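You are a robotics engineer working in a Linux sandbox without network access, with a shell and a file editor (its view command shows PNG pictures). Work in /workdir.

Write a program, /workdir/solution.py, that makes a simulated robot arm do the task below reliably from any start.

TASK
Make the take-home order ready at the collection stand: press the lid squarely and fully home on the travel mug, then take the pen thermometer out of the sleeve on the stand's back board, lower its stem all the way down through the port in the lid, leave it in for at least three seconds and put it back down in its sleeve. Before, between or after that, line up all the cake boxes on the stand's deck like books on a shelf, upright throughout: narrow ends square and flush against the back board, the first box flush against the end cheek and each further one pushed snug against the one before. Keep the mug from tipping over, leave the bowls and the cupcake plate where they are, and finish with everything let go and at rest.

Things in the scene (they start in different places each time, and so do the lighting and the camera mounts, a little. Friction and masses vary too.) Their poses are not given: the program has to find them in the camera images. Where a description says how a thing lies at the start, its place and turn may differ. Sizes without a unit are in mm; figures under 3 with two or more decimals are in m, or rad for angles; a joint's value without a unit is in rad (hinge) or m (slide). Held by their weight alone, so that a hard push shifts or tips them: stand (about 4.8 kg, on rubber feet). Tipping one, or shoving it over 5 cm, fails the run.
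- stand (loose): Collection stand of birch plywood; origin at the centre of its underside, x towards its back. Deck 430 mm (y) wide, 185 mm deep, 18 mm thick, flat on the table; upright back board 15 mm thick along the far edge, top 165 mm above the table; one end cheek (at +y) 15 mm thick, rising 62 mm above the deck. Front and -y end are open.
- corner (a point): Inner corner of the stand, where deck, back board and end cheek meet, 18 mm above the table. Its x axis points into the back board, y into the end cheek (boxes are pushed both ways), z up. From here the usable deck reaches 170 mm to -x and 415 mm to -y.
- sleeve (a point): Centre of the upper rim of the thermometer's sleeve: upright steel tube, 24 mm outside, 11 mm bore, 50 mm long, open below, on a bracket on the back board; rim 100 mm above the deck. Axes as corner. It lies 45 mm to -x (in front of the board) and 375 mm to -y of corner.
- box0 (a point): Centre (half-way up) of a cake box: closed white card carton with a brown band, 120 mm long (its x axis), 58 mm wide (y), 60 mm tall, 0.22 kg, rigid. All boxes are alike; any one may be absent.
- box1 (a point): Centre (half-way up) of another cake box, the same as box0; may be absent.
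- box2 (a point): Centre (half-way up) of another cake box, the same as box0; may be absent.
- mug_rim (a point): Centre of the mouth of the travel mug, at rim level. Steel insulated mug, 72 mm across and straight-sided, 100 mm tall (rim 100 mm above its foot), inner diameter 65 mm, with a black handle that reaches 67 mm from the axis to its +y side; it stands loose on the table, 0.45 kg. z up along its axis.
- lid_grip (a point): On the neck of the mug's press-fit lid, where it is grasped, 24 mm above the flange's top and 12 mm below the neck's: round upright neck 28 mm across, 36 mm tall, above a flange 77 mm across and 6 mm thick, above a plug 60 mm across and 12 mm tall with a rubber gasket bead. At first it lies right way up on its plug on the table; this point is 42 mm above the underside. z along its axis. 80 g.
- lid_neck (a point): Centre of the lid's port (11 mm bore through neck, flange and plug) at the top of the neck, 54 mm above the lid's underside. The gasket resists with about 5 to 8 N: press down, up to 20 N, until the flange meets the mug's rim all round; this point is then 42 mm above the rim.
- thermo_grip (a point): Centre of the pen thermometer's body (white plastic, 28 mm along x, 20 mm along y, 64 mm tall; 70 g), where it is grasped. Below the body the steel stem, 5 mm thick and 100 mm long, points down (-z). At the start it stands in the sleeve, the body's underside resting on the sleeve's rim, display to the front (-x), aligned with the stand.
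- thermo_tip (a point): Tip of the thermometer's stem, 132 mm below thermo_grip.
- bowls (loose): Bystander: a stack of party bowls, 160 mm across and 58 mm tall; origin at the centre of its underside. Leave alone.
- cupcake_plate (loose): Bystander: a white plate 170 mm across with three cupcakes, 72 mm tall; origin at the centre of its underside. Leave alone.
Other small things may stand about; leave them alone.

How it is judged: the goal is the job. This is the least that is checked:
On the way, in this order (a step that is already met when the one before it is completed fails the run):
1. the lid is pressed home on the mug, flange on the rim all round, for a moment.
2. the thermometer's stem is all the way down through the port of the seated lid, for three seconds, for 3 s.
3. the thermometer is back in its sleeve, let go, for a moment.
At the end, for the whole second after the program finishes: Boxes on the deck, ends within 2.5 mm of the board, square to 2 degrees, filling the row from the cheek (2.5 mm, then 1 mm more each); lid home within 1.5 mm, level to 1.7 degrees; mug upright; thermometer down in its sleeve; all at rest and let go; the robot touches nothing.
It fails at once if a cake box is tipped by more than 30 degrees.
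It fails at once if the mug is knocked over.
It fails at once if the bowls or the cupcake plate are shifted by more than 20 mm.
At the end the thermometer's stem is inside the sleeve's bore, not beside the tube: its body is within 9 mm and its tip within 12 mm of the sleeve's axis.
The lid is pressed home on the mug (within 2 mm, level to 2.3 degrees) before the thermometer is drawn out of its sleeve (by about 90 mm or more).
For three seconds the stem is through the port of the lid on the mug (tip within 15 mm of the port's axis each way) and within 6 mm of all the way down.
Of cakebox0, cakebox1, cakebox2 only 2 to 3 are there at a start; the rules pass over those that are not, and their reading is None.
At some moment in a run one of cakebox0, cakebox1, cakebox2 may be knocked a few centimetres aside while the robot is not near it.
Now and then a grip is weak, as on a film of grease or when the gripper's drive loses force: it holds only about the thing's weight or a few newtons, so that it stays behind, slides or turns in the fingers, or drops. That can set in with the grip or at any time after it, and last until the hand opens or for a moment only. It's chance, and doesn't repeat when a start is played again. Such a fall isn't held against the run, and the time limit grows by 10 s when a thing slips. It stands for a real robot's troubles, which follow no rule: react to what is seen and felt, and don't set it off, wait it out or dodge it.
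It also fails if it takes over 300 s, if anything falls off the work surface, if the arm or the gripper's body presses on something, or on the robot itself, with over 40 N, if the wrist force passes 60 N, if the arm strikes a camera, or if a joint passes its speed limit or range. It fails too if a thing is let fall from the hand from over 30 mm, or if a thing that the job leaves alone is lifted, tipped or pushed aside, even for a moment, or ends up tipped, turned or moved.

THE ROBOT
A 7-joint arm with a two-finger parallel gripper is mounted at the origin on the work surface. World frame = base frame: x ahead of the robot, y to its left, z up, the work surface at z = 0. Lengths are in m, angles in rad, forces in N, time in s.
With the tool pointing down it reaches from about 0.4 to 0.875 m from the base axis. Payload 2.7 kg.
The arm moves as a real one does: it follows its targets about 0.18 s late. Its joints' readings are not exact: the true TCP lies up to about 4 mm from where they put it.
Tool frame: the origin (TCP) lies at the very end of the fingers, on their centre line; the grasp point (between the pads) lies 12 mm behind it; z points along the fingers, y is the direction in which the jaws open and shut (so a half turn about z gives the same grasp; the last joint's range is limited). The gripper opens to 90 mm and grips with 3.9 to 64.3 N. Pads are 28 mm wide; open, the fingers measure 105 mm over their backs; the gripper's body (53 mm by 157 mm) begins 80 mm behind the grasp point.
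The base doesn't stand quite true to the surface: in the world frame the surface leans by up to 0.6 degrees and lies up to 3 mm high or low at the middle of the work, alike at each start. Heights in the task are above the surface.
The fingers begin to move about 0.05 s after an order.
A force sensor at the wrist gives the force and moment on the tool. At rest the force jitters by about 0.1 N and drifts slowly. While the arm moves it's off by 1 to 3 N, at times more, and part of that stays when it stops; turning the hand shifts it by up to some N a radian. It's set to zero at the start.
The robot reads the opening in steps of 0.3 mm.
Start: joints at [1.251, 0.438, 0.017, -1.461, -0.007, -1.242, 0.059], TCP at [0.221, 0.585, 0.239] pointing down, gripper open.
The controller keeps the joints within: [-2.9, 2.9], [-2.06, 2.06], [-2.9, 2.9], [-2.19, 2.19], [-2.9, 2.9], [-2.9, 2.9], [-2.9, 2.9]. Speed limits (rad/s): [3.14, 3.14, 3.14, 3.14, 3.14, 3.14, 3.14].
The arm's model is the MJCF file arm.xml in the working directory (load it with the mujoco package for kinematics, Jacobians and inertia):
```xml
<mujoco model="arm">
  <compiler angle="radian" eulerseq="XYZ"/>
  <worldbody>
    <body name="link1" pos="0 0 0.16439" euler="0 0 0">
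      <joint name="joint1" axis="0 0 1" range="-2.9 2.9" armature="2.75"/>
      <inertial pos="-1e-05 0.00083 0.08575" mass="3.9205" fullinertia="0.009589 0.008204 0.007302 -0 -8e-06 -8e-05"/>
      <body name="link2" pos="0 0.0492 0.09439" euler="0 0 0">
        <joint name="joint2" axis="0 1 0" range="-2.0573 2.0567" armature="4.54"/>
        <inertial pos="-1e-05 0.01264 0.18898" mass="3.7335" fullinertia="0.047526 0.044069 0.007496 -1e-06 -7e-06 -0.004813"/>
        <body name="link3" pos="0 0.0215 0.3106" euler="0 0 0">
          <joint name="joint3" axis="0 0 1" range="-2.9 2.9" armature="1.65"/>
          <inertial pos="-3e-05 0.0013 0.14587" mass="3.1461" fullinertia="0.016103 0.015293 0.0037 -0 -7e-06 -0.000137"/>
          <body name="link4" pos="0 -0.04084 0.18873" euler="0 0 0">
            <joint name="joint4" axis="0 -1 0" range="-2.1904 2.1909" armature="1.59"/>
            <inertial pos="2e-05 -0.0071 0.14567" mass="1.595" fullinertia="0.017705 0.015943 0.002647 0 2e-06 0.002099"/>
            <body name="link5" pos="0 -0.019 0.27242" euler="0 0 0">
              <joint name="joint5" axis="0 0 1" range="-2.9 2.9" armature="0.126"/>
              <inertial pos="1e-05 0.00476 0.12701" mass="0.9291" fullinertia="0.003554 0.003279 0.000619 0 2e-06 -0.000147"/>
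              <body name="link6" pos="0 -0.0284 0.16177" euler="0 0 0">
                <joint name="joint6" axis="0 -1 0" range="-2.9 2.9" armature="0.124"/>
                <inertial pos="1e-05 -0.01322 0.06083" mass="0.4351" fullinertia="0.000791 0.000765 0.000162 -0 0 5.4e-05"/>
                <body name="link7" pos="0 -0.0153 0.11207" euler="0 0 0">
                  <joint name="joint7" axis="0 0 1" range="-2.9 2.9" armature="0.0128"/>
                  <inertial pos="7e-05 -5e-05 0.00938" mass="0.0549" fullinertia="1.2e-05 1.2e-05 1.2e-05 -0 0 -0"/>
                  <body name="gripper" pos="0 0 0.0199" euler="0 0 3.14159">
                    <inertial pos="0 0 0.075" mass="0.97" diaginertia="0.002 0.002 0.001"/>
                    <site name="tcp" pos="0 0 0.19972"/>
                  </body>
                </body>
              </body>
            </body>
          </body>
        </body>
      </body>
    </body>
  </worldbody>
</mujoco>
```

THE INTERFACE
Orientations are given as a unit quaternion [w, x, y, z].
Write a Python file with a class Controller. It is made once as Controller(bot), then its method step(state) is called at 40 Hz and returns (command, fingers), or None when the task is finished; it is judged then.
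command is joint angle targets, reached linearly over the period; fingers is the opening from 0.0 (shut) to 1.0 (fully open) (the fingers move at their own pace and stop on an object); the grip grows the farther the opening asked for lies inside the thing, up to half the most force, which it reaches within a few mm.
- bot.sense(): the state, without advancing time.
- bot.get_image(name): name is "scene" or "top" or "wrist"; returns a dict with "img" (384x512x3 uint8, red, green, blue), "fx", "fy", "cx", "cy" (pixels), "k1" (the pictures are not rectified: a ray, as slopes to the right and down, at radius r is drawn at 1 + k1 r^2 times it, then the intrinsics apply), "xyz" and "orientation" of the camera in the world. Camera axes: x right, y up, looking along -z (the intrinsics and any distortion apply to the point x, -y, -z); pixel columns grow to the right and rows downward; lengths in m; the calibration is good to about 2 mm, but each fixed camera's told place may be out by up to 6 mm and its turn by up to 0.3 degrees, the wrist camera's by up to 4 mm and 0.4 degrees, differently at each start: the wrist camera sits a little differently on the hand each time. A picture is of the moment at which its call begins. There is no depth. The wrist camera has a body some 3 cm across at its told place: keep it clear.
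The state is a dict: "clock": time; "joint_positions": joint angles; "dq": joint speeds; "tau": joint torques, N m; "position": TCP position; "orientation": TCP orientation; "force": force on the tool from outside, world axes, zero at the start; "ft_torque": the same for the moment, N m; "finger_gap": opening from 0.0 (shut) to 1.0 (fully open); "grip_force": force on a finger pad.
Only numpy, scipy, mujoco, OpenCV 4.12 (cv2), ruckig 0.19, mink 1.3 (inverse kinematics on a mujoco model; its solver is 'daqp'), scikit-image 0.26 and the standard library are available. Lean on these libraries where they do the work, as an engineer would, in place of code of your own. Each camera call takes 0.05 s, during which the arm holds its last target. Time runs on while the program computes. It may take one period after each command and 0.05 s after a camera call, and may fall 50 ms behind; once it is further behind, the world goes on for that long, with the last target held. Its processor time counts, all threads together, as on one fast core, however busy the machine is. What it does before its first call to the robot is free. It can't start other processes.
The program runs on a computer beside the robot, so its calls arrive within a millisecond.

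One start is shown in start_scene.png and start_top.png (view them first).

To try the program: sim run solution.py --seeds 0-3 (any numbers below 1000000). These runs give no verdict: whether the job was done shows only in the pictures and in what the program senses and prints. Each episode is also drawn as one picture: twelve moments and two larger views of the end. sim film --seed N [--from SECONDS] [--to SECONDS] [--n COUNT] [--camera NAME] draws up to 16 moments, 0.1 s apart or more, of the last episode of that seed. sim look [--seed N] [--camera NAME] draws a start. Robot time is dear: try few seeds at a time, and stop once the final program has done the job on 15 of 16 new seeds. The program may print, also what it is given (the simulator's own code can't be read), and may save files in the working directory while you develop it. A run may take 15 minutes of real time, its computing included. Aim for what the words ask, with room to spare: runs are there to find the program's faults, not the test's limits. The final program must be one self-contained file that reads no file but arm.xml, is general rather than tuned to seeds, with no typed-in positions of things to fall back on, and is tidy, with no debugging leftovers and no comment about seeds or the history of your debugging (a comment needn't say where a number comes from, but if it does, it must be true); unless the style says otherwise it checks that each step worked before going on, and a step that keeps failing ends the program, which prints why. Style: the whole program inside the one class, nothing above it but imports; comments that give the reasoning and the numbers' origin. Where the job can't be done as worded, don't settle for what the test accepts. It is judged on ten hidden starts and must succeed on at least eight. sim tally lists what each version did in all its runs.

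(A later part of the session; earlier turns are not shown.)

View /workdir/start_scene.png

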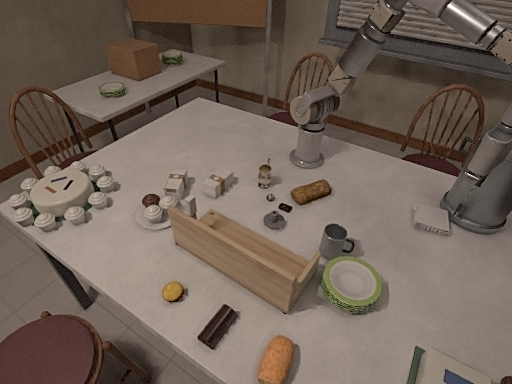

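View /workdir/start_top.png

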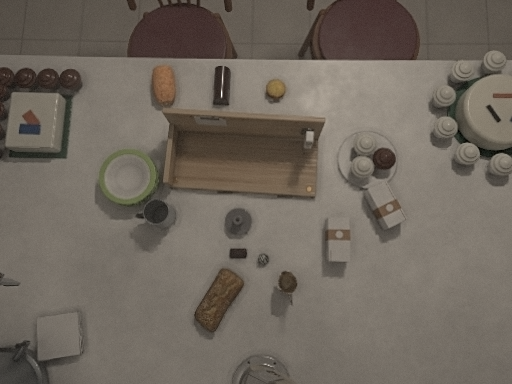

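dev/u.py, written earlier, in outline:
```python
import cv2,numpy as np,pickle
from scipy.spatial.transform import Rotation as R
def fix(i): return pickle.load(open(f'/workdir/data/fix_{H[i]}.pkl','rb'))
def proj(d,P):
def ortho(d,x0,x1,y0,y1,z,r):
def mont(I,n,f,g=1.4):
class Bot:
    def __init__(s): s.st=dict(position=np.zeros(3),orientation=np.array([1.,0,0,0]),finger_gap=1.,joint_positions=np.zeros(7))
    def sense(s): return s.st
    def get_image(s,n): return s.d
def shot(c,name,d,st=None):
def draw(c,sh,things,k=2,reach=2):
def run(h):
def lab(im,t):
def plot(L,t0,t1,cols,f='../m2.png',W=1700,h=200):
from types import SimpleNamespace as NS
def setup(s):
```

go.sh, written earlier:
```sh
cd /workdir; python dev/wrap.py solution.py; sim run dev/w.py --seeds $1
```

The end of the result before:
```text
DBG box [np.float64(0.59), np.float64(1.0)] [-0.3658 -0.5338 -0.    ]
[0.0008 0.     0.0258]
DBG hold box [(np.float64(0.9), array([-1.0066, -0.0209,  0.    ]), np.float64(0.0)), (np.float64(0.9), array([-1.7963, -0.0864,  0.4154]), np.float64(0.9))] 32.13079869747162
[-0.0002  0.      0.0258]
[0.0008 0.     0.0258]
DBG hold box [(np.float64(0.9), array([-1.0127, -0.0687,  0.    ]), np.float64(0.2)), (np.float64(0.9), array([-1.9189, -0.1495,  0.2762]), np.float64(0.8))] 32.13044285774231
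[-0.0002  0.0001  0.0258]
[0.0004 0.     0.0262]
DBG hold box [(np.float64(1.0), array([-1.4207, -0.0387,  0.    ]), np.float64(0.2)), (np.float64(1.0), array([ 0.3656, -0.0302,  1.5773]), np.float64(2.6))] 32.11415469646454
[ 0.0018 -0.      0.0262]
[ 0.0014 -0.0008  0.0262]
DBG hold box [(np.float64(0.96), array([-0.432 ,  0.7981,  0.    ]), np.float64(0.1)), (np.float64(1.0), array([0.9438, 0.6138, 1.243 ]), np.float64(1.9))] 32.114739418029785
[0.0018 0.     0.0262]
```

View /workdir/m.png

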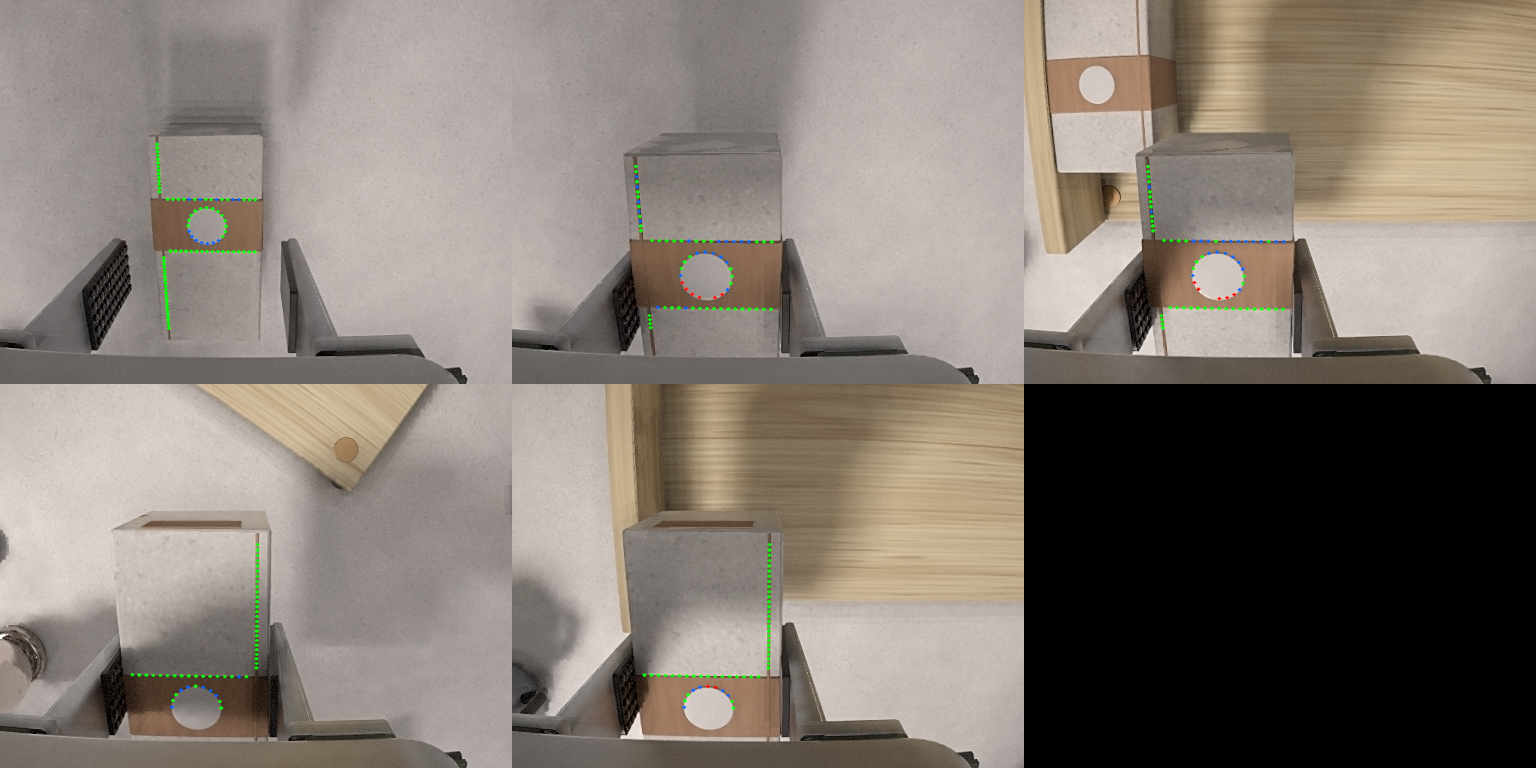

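```bash
cd /workdir; time sh go.sh 2-6 > o1.txt; grep -v -e "DBG box" o1.txt | sed 's/array//g' | cut -c1-250
```

```text
seed 2: ran (169.68 s, 4.16 s of it while the program computed)
  peaks (forces smoothed over 0.04 s; joint_speed as a share of its limit): {'wrist_N': 17.01, 'joint_speed': 0.57}
  printed:
    DBG survey [-0.1088  3.4446  2.5563] [ 0.     -1.0113 -0.9148 -1.6912  5.2326 -3.0138  0.    ] [-0.0026 -0.0042  1.    ] [('stand', ([ 0.7158,  0.1717, -0.0033]), 0.94), ('mug', ([ 0.3937,  0.2307, -0.0035]), 0.91), ('lid', ([ 0.4616,  0.015 , -0
    DBG hold lid [(0.94, ([ 0.0579, -0.404 ,  0.    ]), 0.2), (0.91, ([-0.1782, -0.2996, -0.4695]), 0.2)] 32.14911671428126
    DBG hold lid [(0.94, ([0.104 , 0.0137, 0.    ]), 0.1), (0.97, ([ 0.0109,  0.0106, -0.1974]), 0.1)] 32.14893399446737
    DBG lid touched -0.00047815074138141817 proud -0.0006490760843406718 tilt 0.6878077701259703 0.9887005649717514
    DBG see pen [0.62, 0.56, 0.71] [-0.0001 -0.0009  0.032 ] -0.04410045838007607
    DBG hold pen [(0.89, ([-1.4743,  0.0976,  0.    ]), 0.1), (0.91, ([-0.    , -0.7158,  4.3252]), 0.4)] 32.149649262428284
    DBG target lid 0.9875
    DBG pen rests True -0.001585023054577278
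    DBG hold pen [(0.94, ([-0.1121, -0.0561,  0.    ]), 0.1), (0.95, ([-0.    , -0.1574,  0.5627]), 0.2)] 32.14995503425598
    DBG target sleeve 0.6875
    DBG pen rests True -4.989978101124781e-05
    DBG see pen [0.74, 0.6, 0.72] [ 0.0008 -0.0007  0.032 ] -0.13695455869926756
    74.8 s, shelving the boxes, try 1: the box slipped out of the fingers
    DBG hold box [(0.88, ([-0.4248,  0.0889,  0.    ]), 0.2), (0.9, ([-0.1507, -0.1345,  1.3738]), 0.5)] 32.09417939186096
    DBG hold box [(0.9, ([ 0.0245, -0.0146,  0.    ]), 0.0), (0.93, ([ 0.0729, -0.2094,  1.1302]), 0.5)] 32.09438145160675
    DBG row before placing 0 -0.043000000000000003
    DBG row [2.9405] [12.4657] [0.2257] [1.0]
    DBG row [0.4331] [-0.2148] [0.1519] [1.0]
    DBG hold box [(0.89, ([ 0.0622,  0.348 , -0.    ]), 0.1), (1.0, ([0.875 , 0.2231, 2.9   ]), 2.3)] 32.10051476955414
    DBG hold box [(0.87, ([0.0941, 0.1043, 0.    ]), 0.1), (0.98, ([0.8193, 0.0494, 3.4345]), 2.4)] 32.100173234939575
    DBG row before placing 1 -0.10100258958990517
    DBG row [0.5219 2.7134] [-0.1557 12.8766] [0.1848 0.1496] [1.0, 1.0]
    144.9 s, shelving the boxes, try 2: the row is not as it was left
    150.6 s, shelving the boxes, try 3: the row is not as it was left
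    156.4 s, shelving the boxes, try 4: the row is not as it was left
    162.1 s, shelving the boxes, try 5: the row is not as it was left
    167.8 s, shelving the boxes, try 6: the row is not as it was left
    Stopped: shelving the boxes failed 6 times, the last time because the row is not as it was left.
    log 57775
seed 3: ran (135.87 s, 1.6 s of it while the program computed)
  peaks (forces smoothed over 0.04 s; joint_speed as a share of its limit): {'wrist_N': 15.79, 'joint_speed': 0.56}
  printed:
    DBG survey [-0.2633 -0.4255  0.2213] [ 0.     -0.9094 -0.1901 -1.9395  2.9744 -1.8016  0.    ] [-0.0028 -0.0025  1.    ] [('stand', ([ 0.7057,  0.169 , -0.0027]), 0.9), ('mug', ([ 0.3855,  0.3584, -0.0035]), 0.92), ('lid', ([ 0.4581,  0.049 , -0.
    DBG hold lid [(0.94, ([-0.18  , -0.1809,  0.    ]), 0.2), (0.92, ([-0.3635, -0.247 , -0.2532]), 0.3)] 32.14995652640937
    DBG hold lid [(0.95, ([ 0.026 , -0.0741,  0.    ]), 0.1), (0.97, ([ 0.1028, -0.1957,  0.0713]), 0.1)] 32.14961590594612
    DBG lid touched -0.0008243673132951393 proud 3.992866018016905e-05 tilt 0.19724932769564707 0.907608695652174
    DBG see pen [0.74, 0.61, 0.8] [0.     0.0001 0.032 ] -0.0025271768352892743
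    DBG hold pen [(0.89, ([-1.2514, -0.0206,  0.    ]), 0.0), (0.91, ([ 0.    , -0.7452,  3.9669]), 0.2)] 32.13895797729492
    DBG target lid 0.9259259259259259
    DBG pen rests True -0.001294572386297349
    DBG hold pen [(0.98, ([-0.0936,  0.0143,  0.    ]), 0.1), (0.97, ([ 0.    , -0.1388,  0.7457]), 0.2)] 32.139238715171814
    DBG target sleeve 0.5
    59.9 s, returning the thermometer, try 1: the sleeve does not fit its picture
    DBG hold pen [(0.97, ([ 0.0055,  0.0159, -0.    ]), 0.0), (0.9, ([  0.    ,   0.0155, -10.8575]), 1.2)] 32.139031291007996
    DBG target sleeve 0.5625
    DBG pen rests True -3.52319416390412e-05
    DBG see pen [0.64, 0.62, 0.7] [ 0.0014 -0.0007  0.032 ] 0.011474912402030094
    DBG hold box [(0.92, ([-0.5313,  0.1081,  0.    ]), 0.2), (0.9, ([-0.2204, -0.064 ,  0.8826]), 0.2)] 32.11162984371185
    DBG hold box [(0.9, ([0.0179, 0.0149, 0.    ]), 0.0), (0.92, ([-0.0394, -0.0599,  0.607 ]), 0.3)] 32.11182475090027
    DBG row before placing 0 -0.043000000000000003
    DBG row [1.9046] [13.7294] [0.0748] [1.0]
    DBG row [0.1871] [-0.6398] [0.1899] [1.0]
    DBG hold box [(0.98, ([0.3777, 0.1744, 0.    ]), 0.1), (1.0, ([0.8816, 0.2088, 2.1922]), 1.7)] 32.120786905288696
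    DBG hold box [(0.96, ([0.0354, 0.0239, 0.    ]), 0.0), (1.0, ([0.6132, 0.0628, 2.3023]), 1.7)] 32.12023615837097
    DBG row before placing 0 -0.101
    DBG row [0.212  2.6416] [-0.6463 13.2315] [0.205  0.0637] [1.0, 1.0]
    DBG row [0.2915 0.6794] [-0.7429  0.2468] [0.1704 0.53  ] [1.0, 1.0]
    Done.
    log 88033
seed 4: ran (146.35 s, 2.12 s of it while the program computed)
  peaks (forces smoothed over 0.04 s; joint_speed as a share of its limit): {'wrist_N': 17.12, 'joint_speed': 0.6}
  printed:
    DBG survey [ 0.1714 -0.7205  3.6639] [ 0.      1.0618  0.136  -1.3583  2.6596 -2.2339  0.    ] [-0.0003 -0.0017  1.    ] [('stand', ([ 0.7214,  0.1576, -0.0043]), 0.93), ('mug', ([ 0.3364,  0.2755, -0.0055]), 0.95), ('lid', ([ 0.4362,  0.1743, -0
    DBG hold lid [(0.86, ([-0.0816, -0.1757,  0.    ]), 0.1), (0.88, ([-0.627 , -0.1879, -0.923 ]), 0.7)] 32.147708557604346
    DBG hold lid [(0.86, ([ 0.2639, -0.0299,  0.    ]), 0.0), (0.86, ([ 0.0522, -0.1474, -0.3058]), 0.4)] 32.147769150469685
    DBG lid touched 0.0005608244009578031 proud -0.00042581339576461263 tilt 0.5923684460887387 0.9717514124293786
    DBG see pen [0.78, 0.8, 0.84] [-0.0006 -0.0006  0.032 ] -0.01899307582217205
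    DBG hold pen [(0.99, ([-0.5545, -0.1065,  0.    ]), 0.1), (0.99, ([ 0.    , -0.5273,  1.8695]), 0.3)] 32.1495258808136
    DBG target lid 0.9876543209876543
    DBG pen rests True 0.0005213103511677031
    DBG hold pen [(0.96, ([ 0.1287, -0.0501,  0.    ]), 0.1), (0.98, ([-0.    , -0.1788,  0.0768]), 0.3)] 32.14955806732178
    DBG target sleeve 0.5208333333333334
    DBG pen rests True -3.5097688423441076e-05
    DBG see pen [0.67, 0.66, 0.74] [ 0.0007 -0.0007  0.032 ] 0.024795398268317295
    75.0 s, shelving the boxes, try 1: the box slipped out of the fingers
    DBG hold box [(0.95, ([-0.0688, -0.2738,  0.    ]), 0.2), (0.95, ([ 0.387 , -0.1368,  0.2479]), 0.3)] 32.10265338420868
    DBG hold box [(0.88, ([0.0345, 0.0128, 0.    ]), 0.1), (0.88, ([0.2368, 0.0111, 0.0314]), 0.2)] 32.10224211215973
    DBG row before placing 0 -0.043000000000000003
    DBG row [3.8623] [12.9278] [0.0094] [1.0]
    DBG row [0.7204] [-0.0191] [0.3781] [1.0]
    DBG hold box [(0.93, ([ 0.1399, -0.1406,  0.    ]), 0.2), (0.93, ([ 0.0472, -0.184 ,  0.1629]), 0.3)] 32.13575005531311
    DBG hold box [(0.92, ([0.0113, 0.0047, 0.    ]), 0.1), (0.93, ([ 0.0065, -0.0891,  0.3078]), 0.1)] 32.13600933551788
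    DBG row before placing 0 -0.101
    DBG row [0.4316 4.1992] [-0.0959 14.0958] [0.3284 0.2278] [1.0, 1.0]
    DBG row [0.5913 0.8748] [-0.1184  0.7511] [0.2958 0.5588] [1.0, 1.0]
    Done.
    log 54122
seed 5: ran (134.52 s, 1.59 s of it while the program computed)
  peaks (forces smoothed over 0.04 s; joint_speed as a share of its limit): {'wrist_N': 17.2, 'joint_speed': 0.68}
  printed:
    DBG survey [-0.4397 -2.7968  2.5393] [ 0.      0.1416  0.1012 -1.7251  2.0511 -1.6991  0.    ] [-0.0019 -0.0033  1.    ] [('stand', ([ 0.6911,  0.1039, -0.0035]), 0.9), ('mug', ([ 0.3944,  0.2985, -0.0034]), 0.83), ('lid', ([ 0.444 ,  0.0737, -0.
    DBG hold lid [(0.92, ([-0.2079, -0.374 ,  0.    ]), 0.2), (0.91, ([-0.3271, -0.3076, -0.3167]), 0.2)] 32.147287212974334
    DBG hold lid [(0.92, ([ 0.0659, -0.0638,  0.    ]), 0.1), (0.94, ([0.2846, 0.0823, 0.189 ]), 0.4)] 32.14766706303635
    DBG lid touched -0.0012017775681808854 proud -0.0007064404161944149 tilt 0.40515784730283244 0.9510869565217391
    DBG see pen [0.68, 0.51, 0.57] [-0.0007  0.0004  0.032 ] -0.11659578125476731
    DBG hold pen [(0.99, ([-0.3411, -0.0693,  0.    ]), 0.3), (0.99, ([-0.    , -0.3907,  1.379 ]), 0.5)] 32.144874930381775
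    DBG target lid 0.9629629629629629
    DBG pen rests True -0.001287775932538704
    DBG hold pen [(0.97, ([ 0.0062, -0.0009,  0.    ]), 0.1), (0.97, ([ 0.0022, -0.1178,  0.1758]), 0.1)] 32.14441180229187
    DBG target sleeve 0.5833333333333334
    DBG pen rests True -3.979774701734495e-05
    DBG see pen [0.69, 0.57, 0.63] [ 0.0009 -0.0003  0.032 ] -0.11607670256471585
    DBG hold box [(0.88, ([0.1856, 0.3955, 0.    ]), 0.2), (1.0, ([1.1435, 0.3142, 2.6245]), 2.3)] 32.13608980178833
    DBG hold box [(1.0, ([-0.007 , -0.0308, -0.    ]), 2.2), (1.0, ([ 0.6566,  0.001 , -0.1674]), 2.7)] 32.1368944644928
    DBG row before placing 0 -0.043000000000000003
    DBG row [1.655] [14.0457] [0.1175] [1.0]
    DBG row [0.7957] [-0.5531] [0.1586] [1.0]
    DBG hold box [(0.95, ([-0.0249,  0.3095,  0.    ]), 0.1), (1.0, ([0.7622, 0.2185, 2.3481]), 1.9)] 32.13705360889435
    DBG hold box [(0.88, ([0.0199, 0.054 , 0.    ]), 0.2), (1.0, ([1.102 , 0.0319, 2.5804]), 2.1)] 32.13738799095154
    DBG row before placing 1 -0.101
    DBG row [0.7182 1.7294] [-0.5899 14.1688] [0.1313 0.0975] [1.0, 1.0]
    DBG row [0.6759 0.6154] [-0.8071 -0.4468] [0.013  0.1111] [1.0, 1.0]
    Done.
    log 43606
seed 6: ran (198.75 s, 3.77 s of it while the program computed)
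  peaks (forces smoothed over 0.04 s; joint_speed as a share of its limit): {'wrist_N': 16.42, 'joint_speed': 0.57}
  printed:
    DBG survey [-1.4699  0.2391 -0.8422] [ 0.     -1.6037 -0.9767 -1.5903  2.8832 -2.3422  0.    ] [-0.0078  0.0019  1.    ] [('stand', ([ 0.6981,  0.2167, -0.0021]), 0.95), ('mug', ([ 0.3458,  0.4101, -0.0023]), 0.86), ('lid', ([ 0.4186,  0.0977, -0
    20.3 s, seating the lid, try 1: the lid slipped out of the fingers
    DBG hold lid [(0.77, ([-0.0212, -0.0874,  0.    ]), 0.1), (0.88, ([-1.0183,  0.0877, -1.5258]), 0.3)] 32.14238723390736
    DBG hold lid [(0.92, ([-0.0739, -0.0684,  0.    ]), 0.1), (0.89, ([-0.4215,  0.0758, -0.6193]), 0.2)] 32.14222049340606
    DBG lid touched -0.0015738947878396262 proud -0.0012894374192693459 tilt 0.6221271708518874 0.9204545454545454
    DBG see pen [0.7, 0.69, 0.74] [ 0.0003 -0.0005  0.032 ] -0.027029988394072536
    DBG hold pen [(0.92, ([-1.5229,  0.0246,  0.    ]), 0.1), (0.97, ([ 0.    , -0.9085,  3.9288]), 0.5)] 32.13286757469177
    DBG target lid 0.9506172839506173
    DBG pen rests True 0.0005152782440543957
    DBG hold pen [(0.92, ([-0.0425, -0.0058,  0.    ]), 0.1), (0.99, ([ 0.0016, -0.2897,  0.2219]), 0.2)] 32.13310182094574
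    DBG target sleeve 0.5833333333333334
    DBG pen rests True -4.1278897437241335e-05
    DBG see pen [0.68, 0.64, 0.64] [ 0.0015 -0.0008  0.032 ] -0.0762707050716077
    89.0 s, shelving the boxes, try 1: the box slipped out of the fingers
    DBG hold box [(0.76, ([-0.425 ,  0.2792,  0.    ]), 0.1), (0.92, ([ 0.067 , -0.2055,  2.0642]), 0.6)] 32.10895478725433
    DBG hold box [(0.86, ([-0.0345, -0.0222,  0.    ]), 0.5), (0.89, ([-0.421 , -0.0442, -0.57  ]), 0.6)] 32.10877060890198
    DBG row before placing 0 -0.043000000000000003
    DBG row [4.0735] [14.3814] [0.1325] [1.0]
    DBG row [0.5111] [-0.3923] [0.1287] [1.0]
    DBG hold box [(0.91, ([0.09  , 0.1389, 0.    ]), 0.2), (0.94, ([1.1564, 0.1103, 1.0925]), 1.7)] 32.12132513523102
    DBG hold box [(0.91, ([-0.0441,  0.0034, -0.    ]), 0.1), (0.91, ([1.13  , 0.0671, 0.5777]), 1.4)] 32.12202072143555
    DBG row before placing 0 -0.101
    DBG row [0.5403 3.8174] [-0.3957 14.5854] [0.1404 0.1409] [1.0, 1.0]
    158.4 s, shelving the boxes, try 2: the row is not as it was left
    163.8 s, shelving the boxes, try 3: the row is not as it was left
    169.3 s, shelving the boxes, try 4: the row is not as it was left
    DBG row [0.4932 0.925 ] [-0.4277  0.438 ] [0.1581 0.4442] [1.0, 1.0]
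    DBG hold box [(0.76, ([-0.2698,  0.121 , -0.    ]), 0.2), (0.89, ([-0.3336, -0.2357,  1.3437]), 1.0)] 32.121482491493225
    DBG hold box [(0.83, ([ 0.0555, -0.0428,  0.    ]), 0.8), (0.86, ([-0.2873, -0.2013,  0.3184]), 1.3)] 32.12142884731293
    DBG row before placing 1 -0.15900000000000003
    191.4 s, shelving the boxes, try 5: the row is not as it was left
    196.8 s, shelving the boxes, try 6: the row is not as it was left
    Stopped: shelving the boxes failed 6 times, the last time because the row is not as it was left.
    log 15170
seed 2 drawn, picture: /workdir/pics/film_37_2.png
seed 3 drawn, picture: /workdir/pics/film_37_3.png
seed 4 drawn, picture: /workdir/pics/film_37_4.png
seed 5 drawn, picture: /workdir/pics/film_37_5.png
seed 6 drawn, picture: /workdir/pics/film_37_6.png
5 run

real	10m19.988s
user	0m0.058s
sys	0m0.021s
```

```bash
cd /workdir; cat > dev/t7.py <<'E'
from u import *
I=[]
for h,idx in ((2,(-1,-2)),(6,(-1,-2,-4))):
  S,L=run(h)
  for i in idx:
    c,sh=setup(S[i])
    op=c._peaks
    def pk(score,grid,n):
        r=op(score,grid,n); print(h,i,S[i][0],[(round(float(score[x]),2),(c._within(c.stand,(*grid[x],0))[:2]*1e3).round()) for x in r]); return r
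    c._peaks=pk
    if sh.wrist: B=c._see_boxes(sh,c._at(c.stand,-.08,-.12),.17)
    else: B=c._find_boxes(sh,c._grid(),.009)
    I.append(draw(c,sh,B,1))
mont(I,3,'/workdir/m.png',1.3)
for h,t in ((2,74.8),(4,75),(6,20.3),(6,89)):
  S,L=run(h); print(h); print(L[(L[:,0]>t-1.2)&(L[:,0]<t+.1)][::3][:,[0,3,6,9,10,11]])
E
python dev/t7.py
```

View /workdir/m.png

```text
2 -1 wrist [(0.94, array([-74., -87.])), (0.93, array([-48., -26.])), (0.84, array([-135.,  -37.])), (0.81, array([ 14., -24.])), (0.64, array([-97.,   7.]))]
DBG box [np.float64(0.57), np.float64(1.0)] [-0.0848 -0.0876  0.018 ]
DBG box [np.float64(1.0), np.float64(0.64)] [-0.0604 -0.0286  0.018 ]
DBG box [np.float64(0.2), np.float64(0.35)] [-0.1468 -0.038   0.018 ]
2 -2 top [(0.95, array([-63., -89.])), (0.93, array([-37., -30.])), (0.75, array([-179.,  165.])), (0.72, array([ 48., -98.])), (0.72, array([  38., -406.]))]
6 -1 wrist [(0.91, array([-73., -85.])), (0.91, array([-50., -27.])), (0.9, array([ -51., -159.])), (0.85, array([-137.,  -37.])), (0.78, array([ 15., -22.]))]
DBG box [np.float64(0.57), np.float64(1.0)] [-0.0847 -0.0872  0.018 ]
DBG box [np.float64(1.0), np.float64(0.64)] [-0.0604 -0.0284  0.018 ]
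DBG box [np.float64(1.0), np.float64(0.63)] [-0.0632 -0.1596  0.018 ]
DBG box [np.float64(0.31), np.float64(0.26)] [-0.1463 -0.038   0.018 ]
6 -2 top [(0.93, array([ -51., -163.])), (0.92, array([-73., -89.])), (0.91, array([-50., -30.])), (0.69, array([-201.,  178.])), (0.69, array([-153.,  164.]))]
6 -4 wrist [(0.9, array([-74., -82.])), (0.86, array([-137.,  -54.])), (0.85, array([-45., -17.])), (0.81, array([-138.,   -9.])), (0.65, array([-158., -202.]))]
DBG box [np.float64(0.59), np.float64(0.95)] [-0.0846 -0.0862  0.018 ]
DBG box [np.float64(0.41), np.float64(0.3)] [-0.1476 -0.0568  0.018 ]
DBG box [np.float64(0.0), np.float64(0.03)] [-0.0343 -0.023   0.018 ]
2
[[73.6167  0.0205  0.027  -0.2222 71.9026  0.    ]
 [73.6917  0.0204  0.0241 -0.246  71.9026  0.    ]
 [73.7667  0.0204  0.0219  0.1235 71.9026  0.    ]
 [73.8417  0.0204  0.0209  0.3589 71.9026  0.    ]
 [73.9167  0.0204  0.0205  0.1812 71.9026  0.    ]
 [73.9917  0.0204  0.0205  0.3639 71.9026  0.    ]
 [74.0667  0.0204  0.0205  0.4838 71.2577  0.    ]
 [74.1417  0.0204  0.0205  0.4002 64.4866  0.    ]
 [74.2167  0.0204  0.0205  0.4349 58.0379 32.0841]
 [74.2917  0.0204  0.0205  0.533  58.0379 32.0765]
 [74.3667  0.0217  0.0205  0.3896 58.0379 32.077 ]
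 [74.4417  0.0274  0.0205  0.5177 58.0379 10.6979]
 [74.5167  0.0386  0.0205  0.4897 58.0379  9.6372]
 [74.5917  0.0549  0.0218 -2.1805 58.0379  9.5962]
 [74.6667  0.0733  0.0286 -1.425  58.0379  9.5945]
 [74.7417  0.0905  0.0412 -2.2065 58.0379  9.5948]
 [74.8167  0.1032  0.0572 -1.824  55.136   0.    ]
 [74.8917  0.1038  0.0739  0.8341 37.0798  0.    ]]
4
[[73.825   0.0213  0.026  -0.0822 71.9026  0.    ]
 [73.9     0.0213  0.0234  0.0034 71.9026  0.    ]
 [73.975   0.0213  0.022  -0.3327 71.9026  0.    ]
 [74.05    0.0213  0.0215 -0.0521 71.9026  0.    ]
 [74.125   0.0213  0.0214  0.0895 71.9026  0.    ]
 [74.2     0.0213  0.0214  0.1573 71.9026  0.    ]
 [74.275   0.0213  0.0214  0.0755 67.0661  0.    ]
 [74.35    0.0213  0.0214 -0.0206 59.0052  0.    ]
 [74.425   0.0213  0.0214  0.074  58.0379 32.1022]
 [74.5     0.0219  0.0214  0.0601 58.0379 32.1017]
 [74.575   0.0258  0.0214 -0.0716 58.0379 26.2712]
 [74.65    0.0352  0.0214 -0.1206 58.0379 21.8262]
 [74.725   0.0499  0.0217 -3.2887 58.0379 21.6618]
 [74.8     0.0678  0.0263 -2.6348 58.0379 21.6552]
 [74.875   0.0855  0.037  -3.5957 58.0379 21.6546]
 [74.95    0.0995  0.0521 -2.794  57.7155 21.6042]
 [75.025   0.1032  0.0689 -0.5157 41.5939  0.    ]]
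6
[[19.1167  0.0258  0.0313  0.7802 49.9771  0.    ]
 [19.1917  0.0258  0.0286  0.3075 49.9771  0.    ]
 [19.2667  0.0258  0.0268 -0.4784 49.9771  0.    ]
 [19.3417  0.0258  0.0261  0.0094 49.9771  0.    ]
 [19.4167  0.0258  0.0259  0.5    49.9771  0.    ]
 [19.4917  0.0258  0.0259  0.3477 49.9771  0.    ]
 [19.5667  0.0258  0.0259  0.4484 47.3977  0.    ]
 [19.6417  0.0258  0.0259  0.2091 39.6593  0.    ]
 [19.7167  0.0258  0.0259  0.4336 30.9536  0.    ]
 [19.7917  0.0258  0.0259  0.3182 27.7292 32.1487]
 [19.8667  0.026   0.0259  0.3457 27.7292 32.1481]
 [19.9417  0.0284  0.0259  0.246  28.0517 24.0861]
 [20.0167  0.0359  0.0259  0.3846 28.6965  5.3923]
 [20.0917  0.049   0.0261 -0.8369 28.6965  4.9624]
 [20.1667  0.0675  0.03   -0.433  28.0517  4.7512]
 [20.2417  0.089   0.0388 -1.0741 26.7619  4.6658]
 [20.3167  0.1034  0.0529 -1.5982 22.5703  0.    ]
 [20.3917  0.1047  0.0712  0.4672  6.1262  0.    ]]
6
[[87.825   0.0223  0.0269  0.0915 71.9026  0.    ]
 [87.9     0.0223  0.0244 -0.0646 71.9026  0.    ]
 [87.975   0.0223  0.023  -0.1481 71.9026  0.    ]
 [88.05    0.0223  0.0225 -0.1236 71.9026  0.    ]
 [88.125   0.0223  0.0224 -0.1919 71.9026  0.    ]
 [88.2     0.0223  0.0224 -0.118  71.9026  0.    ]
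 [88.275   0.0223  0.0224 -0.3954 67.0661  0.    ]
 [88.35    0.0223  0.0224 -0.2814 59.0052  0.4715]
 [88.425   0.0223  0.0224  0.192  58.0379 32.1115]
 [88.5     0.0228  0.0224  0.0453 58.0379 32.1121]
 [88.575   0.0267  0.0224 -0.1087 58.0379 18.0528]
 [88.65    0.0361  0.0224 -0.0427 58.3604  9.1072]
 [88.725   0.0509  0.0233 -1.9838 58.3604  8.8573]
 [88.8     0.0689  0.0292 -0.9991 58.3604  8.8479]
 [88.875   0.0868  0.0397 -1.0485 58.0379  8.8451]
 [88.95    0.1011  0.0539 -0.8761 58.0379  8.7871]
 [89.025   0.1049  0.0704 -0.0619 41.2714  0.    ]]
```

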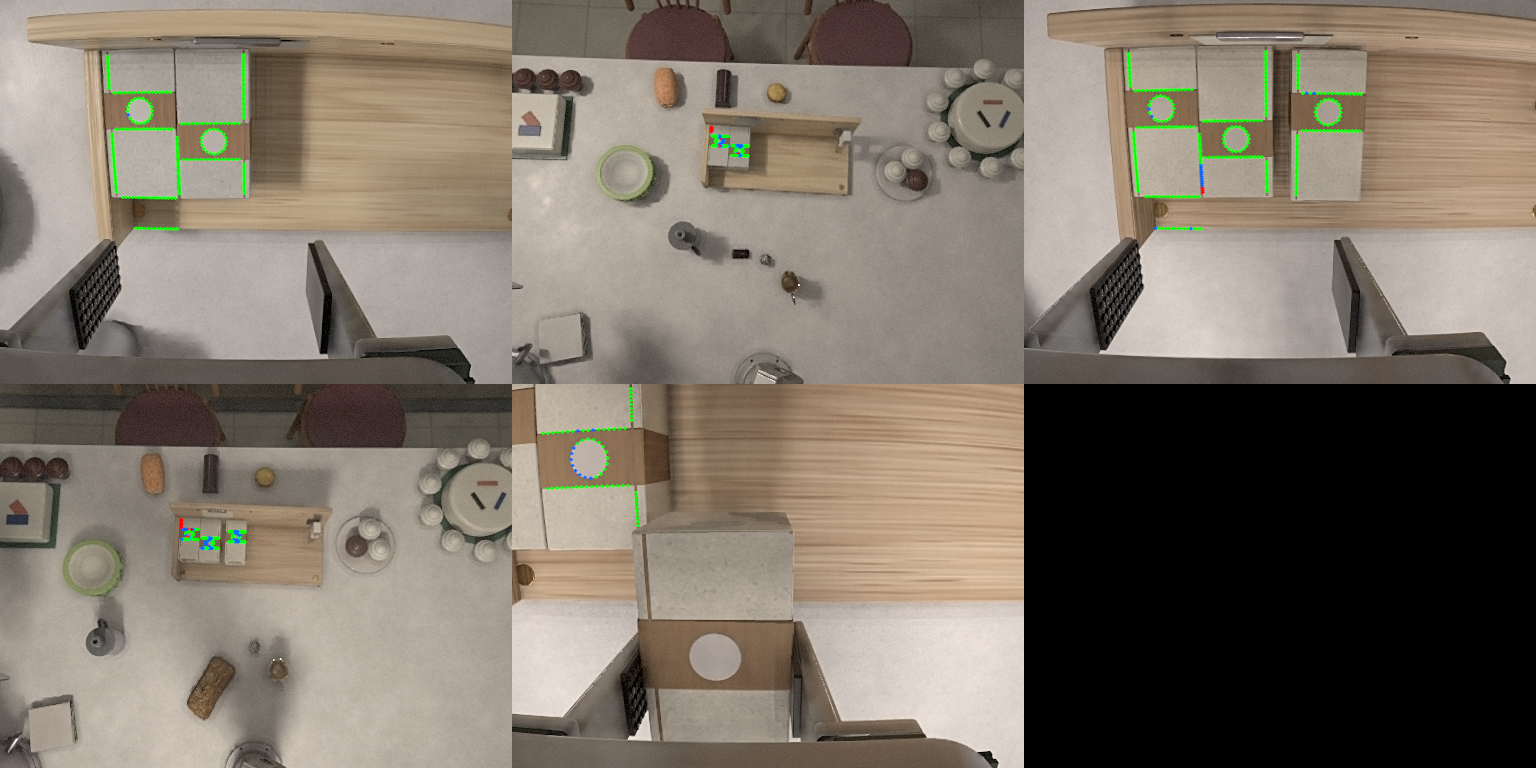

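```bash
cd /workdir; cat > dev/t8.py <<'E'
from u import *
I=[]
for h in range(1,7):
  S,L=run(h)
  idx=[i for i,s in enumerate(S) if s[0]=='wrist' and abs(s[1]['finger_gap']*90-20)<2]
  i=idx[0]; c,sh=setup(S[i]); c.state=S[i][1]; c.held=pen=c.T['pen']
  sl=c._thing('sleeve',c.stand.pose@c._frame(c.SLEEVE))
  seen=c._within(sl,c._at(c._thing('pen',[p for k,p in S[i][3] if k=='pen'][0])))
  hold=c.hold.copy(); 
  pen.pose=c._tool()@hold
  m=c._match(pen,sh,5); l=m.local
  tip=l[:,2]<-.1285; bot=abs(l[:,2]+.0315)<1e-6; fl=(~tip)&(l[:,2]<-.033)
  print(h,'seen',seen*1e3,'tip',np.median(m.shift[tip]).round(2),'bot',np.median(m.shift[bot&(l[:,0]*hold[0,0]>.013)]).round(2),'fl',[np.median(m.shift[fl&(m.normal[:,0]*s>0)]).round(2) for s in (1,-1)])
  I.append(draw(c,sh,[pen],4,4)[560:1340,600:1100])
  i=idx[1]; c,sh=setup(S[i]); s=c.T['sleeve']; p=s.pose; c._fit([s],[sh],[(.003,.003,0,0,0,0)],(6,3,2)); m=c._match(s,sh,3); r=np.hypot(*m.local[:,:2].T)
  print('   sleeve',(s.pose-p)[:3,3]*1e3,np.median(m.shift[r<.01]),np.median(m.shift[r>.01]),m.shift[r<.01].std(),m.shift[r>.01].std())
  u=c._project(sh,c._at(s)).astype(int)*8
  a=draw(c,sh,[s],8,3)[u[1]-195:u[1]+195,u[0]-250:u[0]+250]
  i=idx[0]-1; c,sh=setup(S[i]); pen=c._thing('pen',[p for k,p in S[i+1][3] if k=='pen'][0])
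  I[-1]=np.vstack([I[-1],a,draw(c,sh,[pen],4,3)[560:1200,600:1100]])
mont(I[:4],4,'/workdir/m.png',1.3)
E
python dev/t8.py
```

View /workdir/m.png

```text
1 seen [ 0.0528 -0.6204 32.    ] tip -1.16 bot -1.5 fl [np.float64(-0.25), np.float64(-0.17)]
   sleeve [-0.5816 -0.3158 -0.0022] 0.34228724072786526 -1.0982705301803017 0.499909759747253 0.6439436340832339
2 seen [-0.0804 -0.8678 32.    ] tip -1.6 bot -3.03 fl [np.float64(0.32), np.float64(-0.16)]
   sleeve [ 0.3512 -0.3828 -0.0007] 0.4198022286017926 -0.8559770730638729 0.8066157106313858 0.6737993159000977
3 seen [ 0.0382  0.1453 32.    ] tip -0.87 bot -2.52 fl [np.float64(0.62), np.float64(0.45)]
   sleeve [-0.1773 -0.1778 -0.0009] 0.5378281106546356 -1.472139598227968 0.6645361380986883 1.0147708473211543
4 seen [-0.624  -0.5799 32.    ] tip -0.59 bot -1.07 fl [np.float64(-0.07), np.float64(-0.43)]
   sleeve [-0.7144  0.5866  0.0008] 0.41140078488599063 -1.5001367609393412 0.4289930454927992 0.48766702794888567
5 seen [-0.6621  0.4393 32.    ] tip -0.3 bot -0.64 fl [np.float64(-0.16), np.float64(-0.3)]
   sleeve [0.5225 0.0755 0.0013] 0.3263529049953454 -0.6415755411830185 0.8546918209113323 0.9967347104871069
6 seen [ 0.2772 -0.4574 32.    ] tip -2.01 bot -2.99 fl [np.float64(0.17), np.float64(-0.47)]
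   sleeve [-0.2203  0.5816 -0.0028] 0.43463696968162463 -1.133398206086085 0.5617200390324167 0.6837715379516945
```

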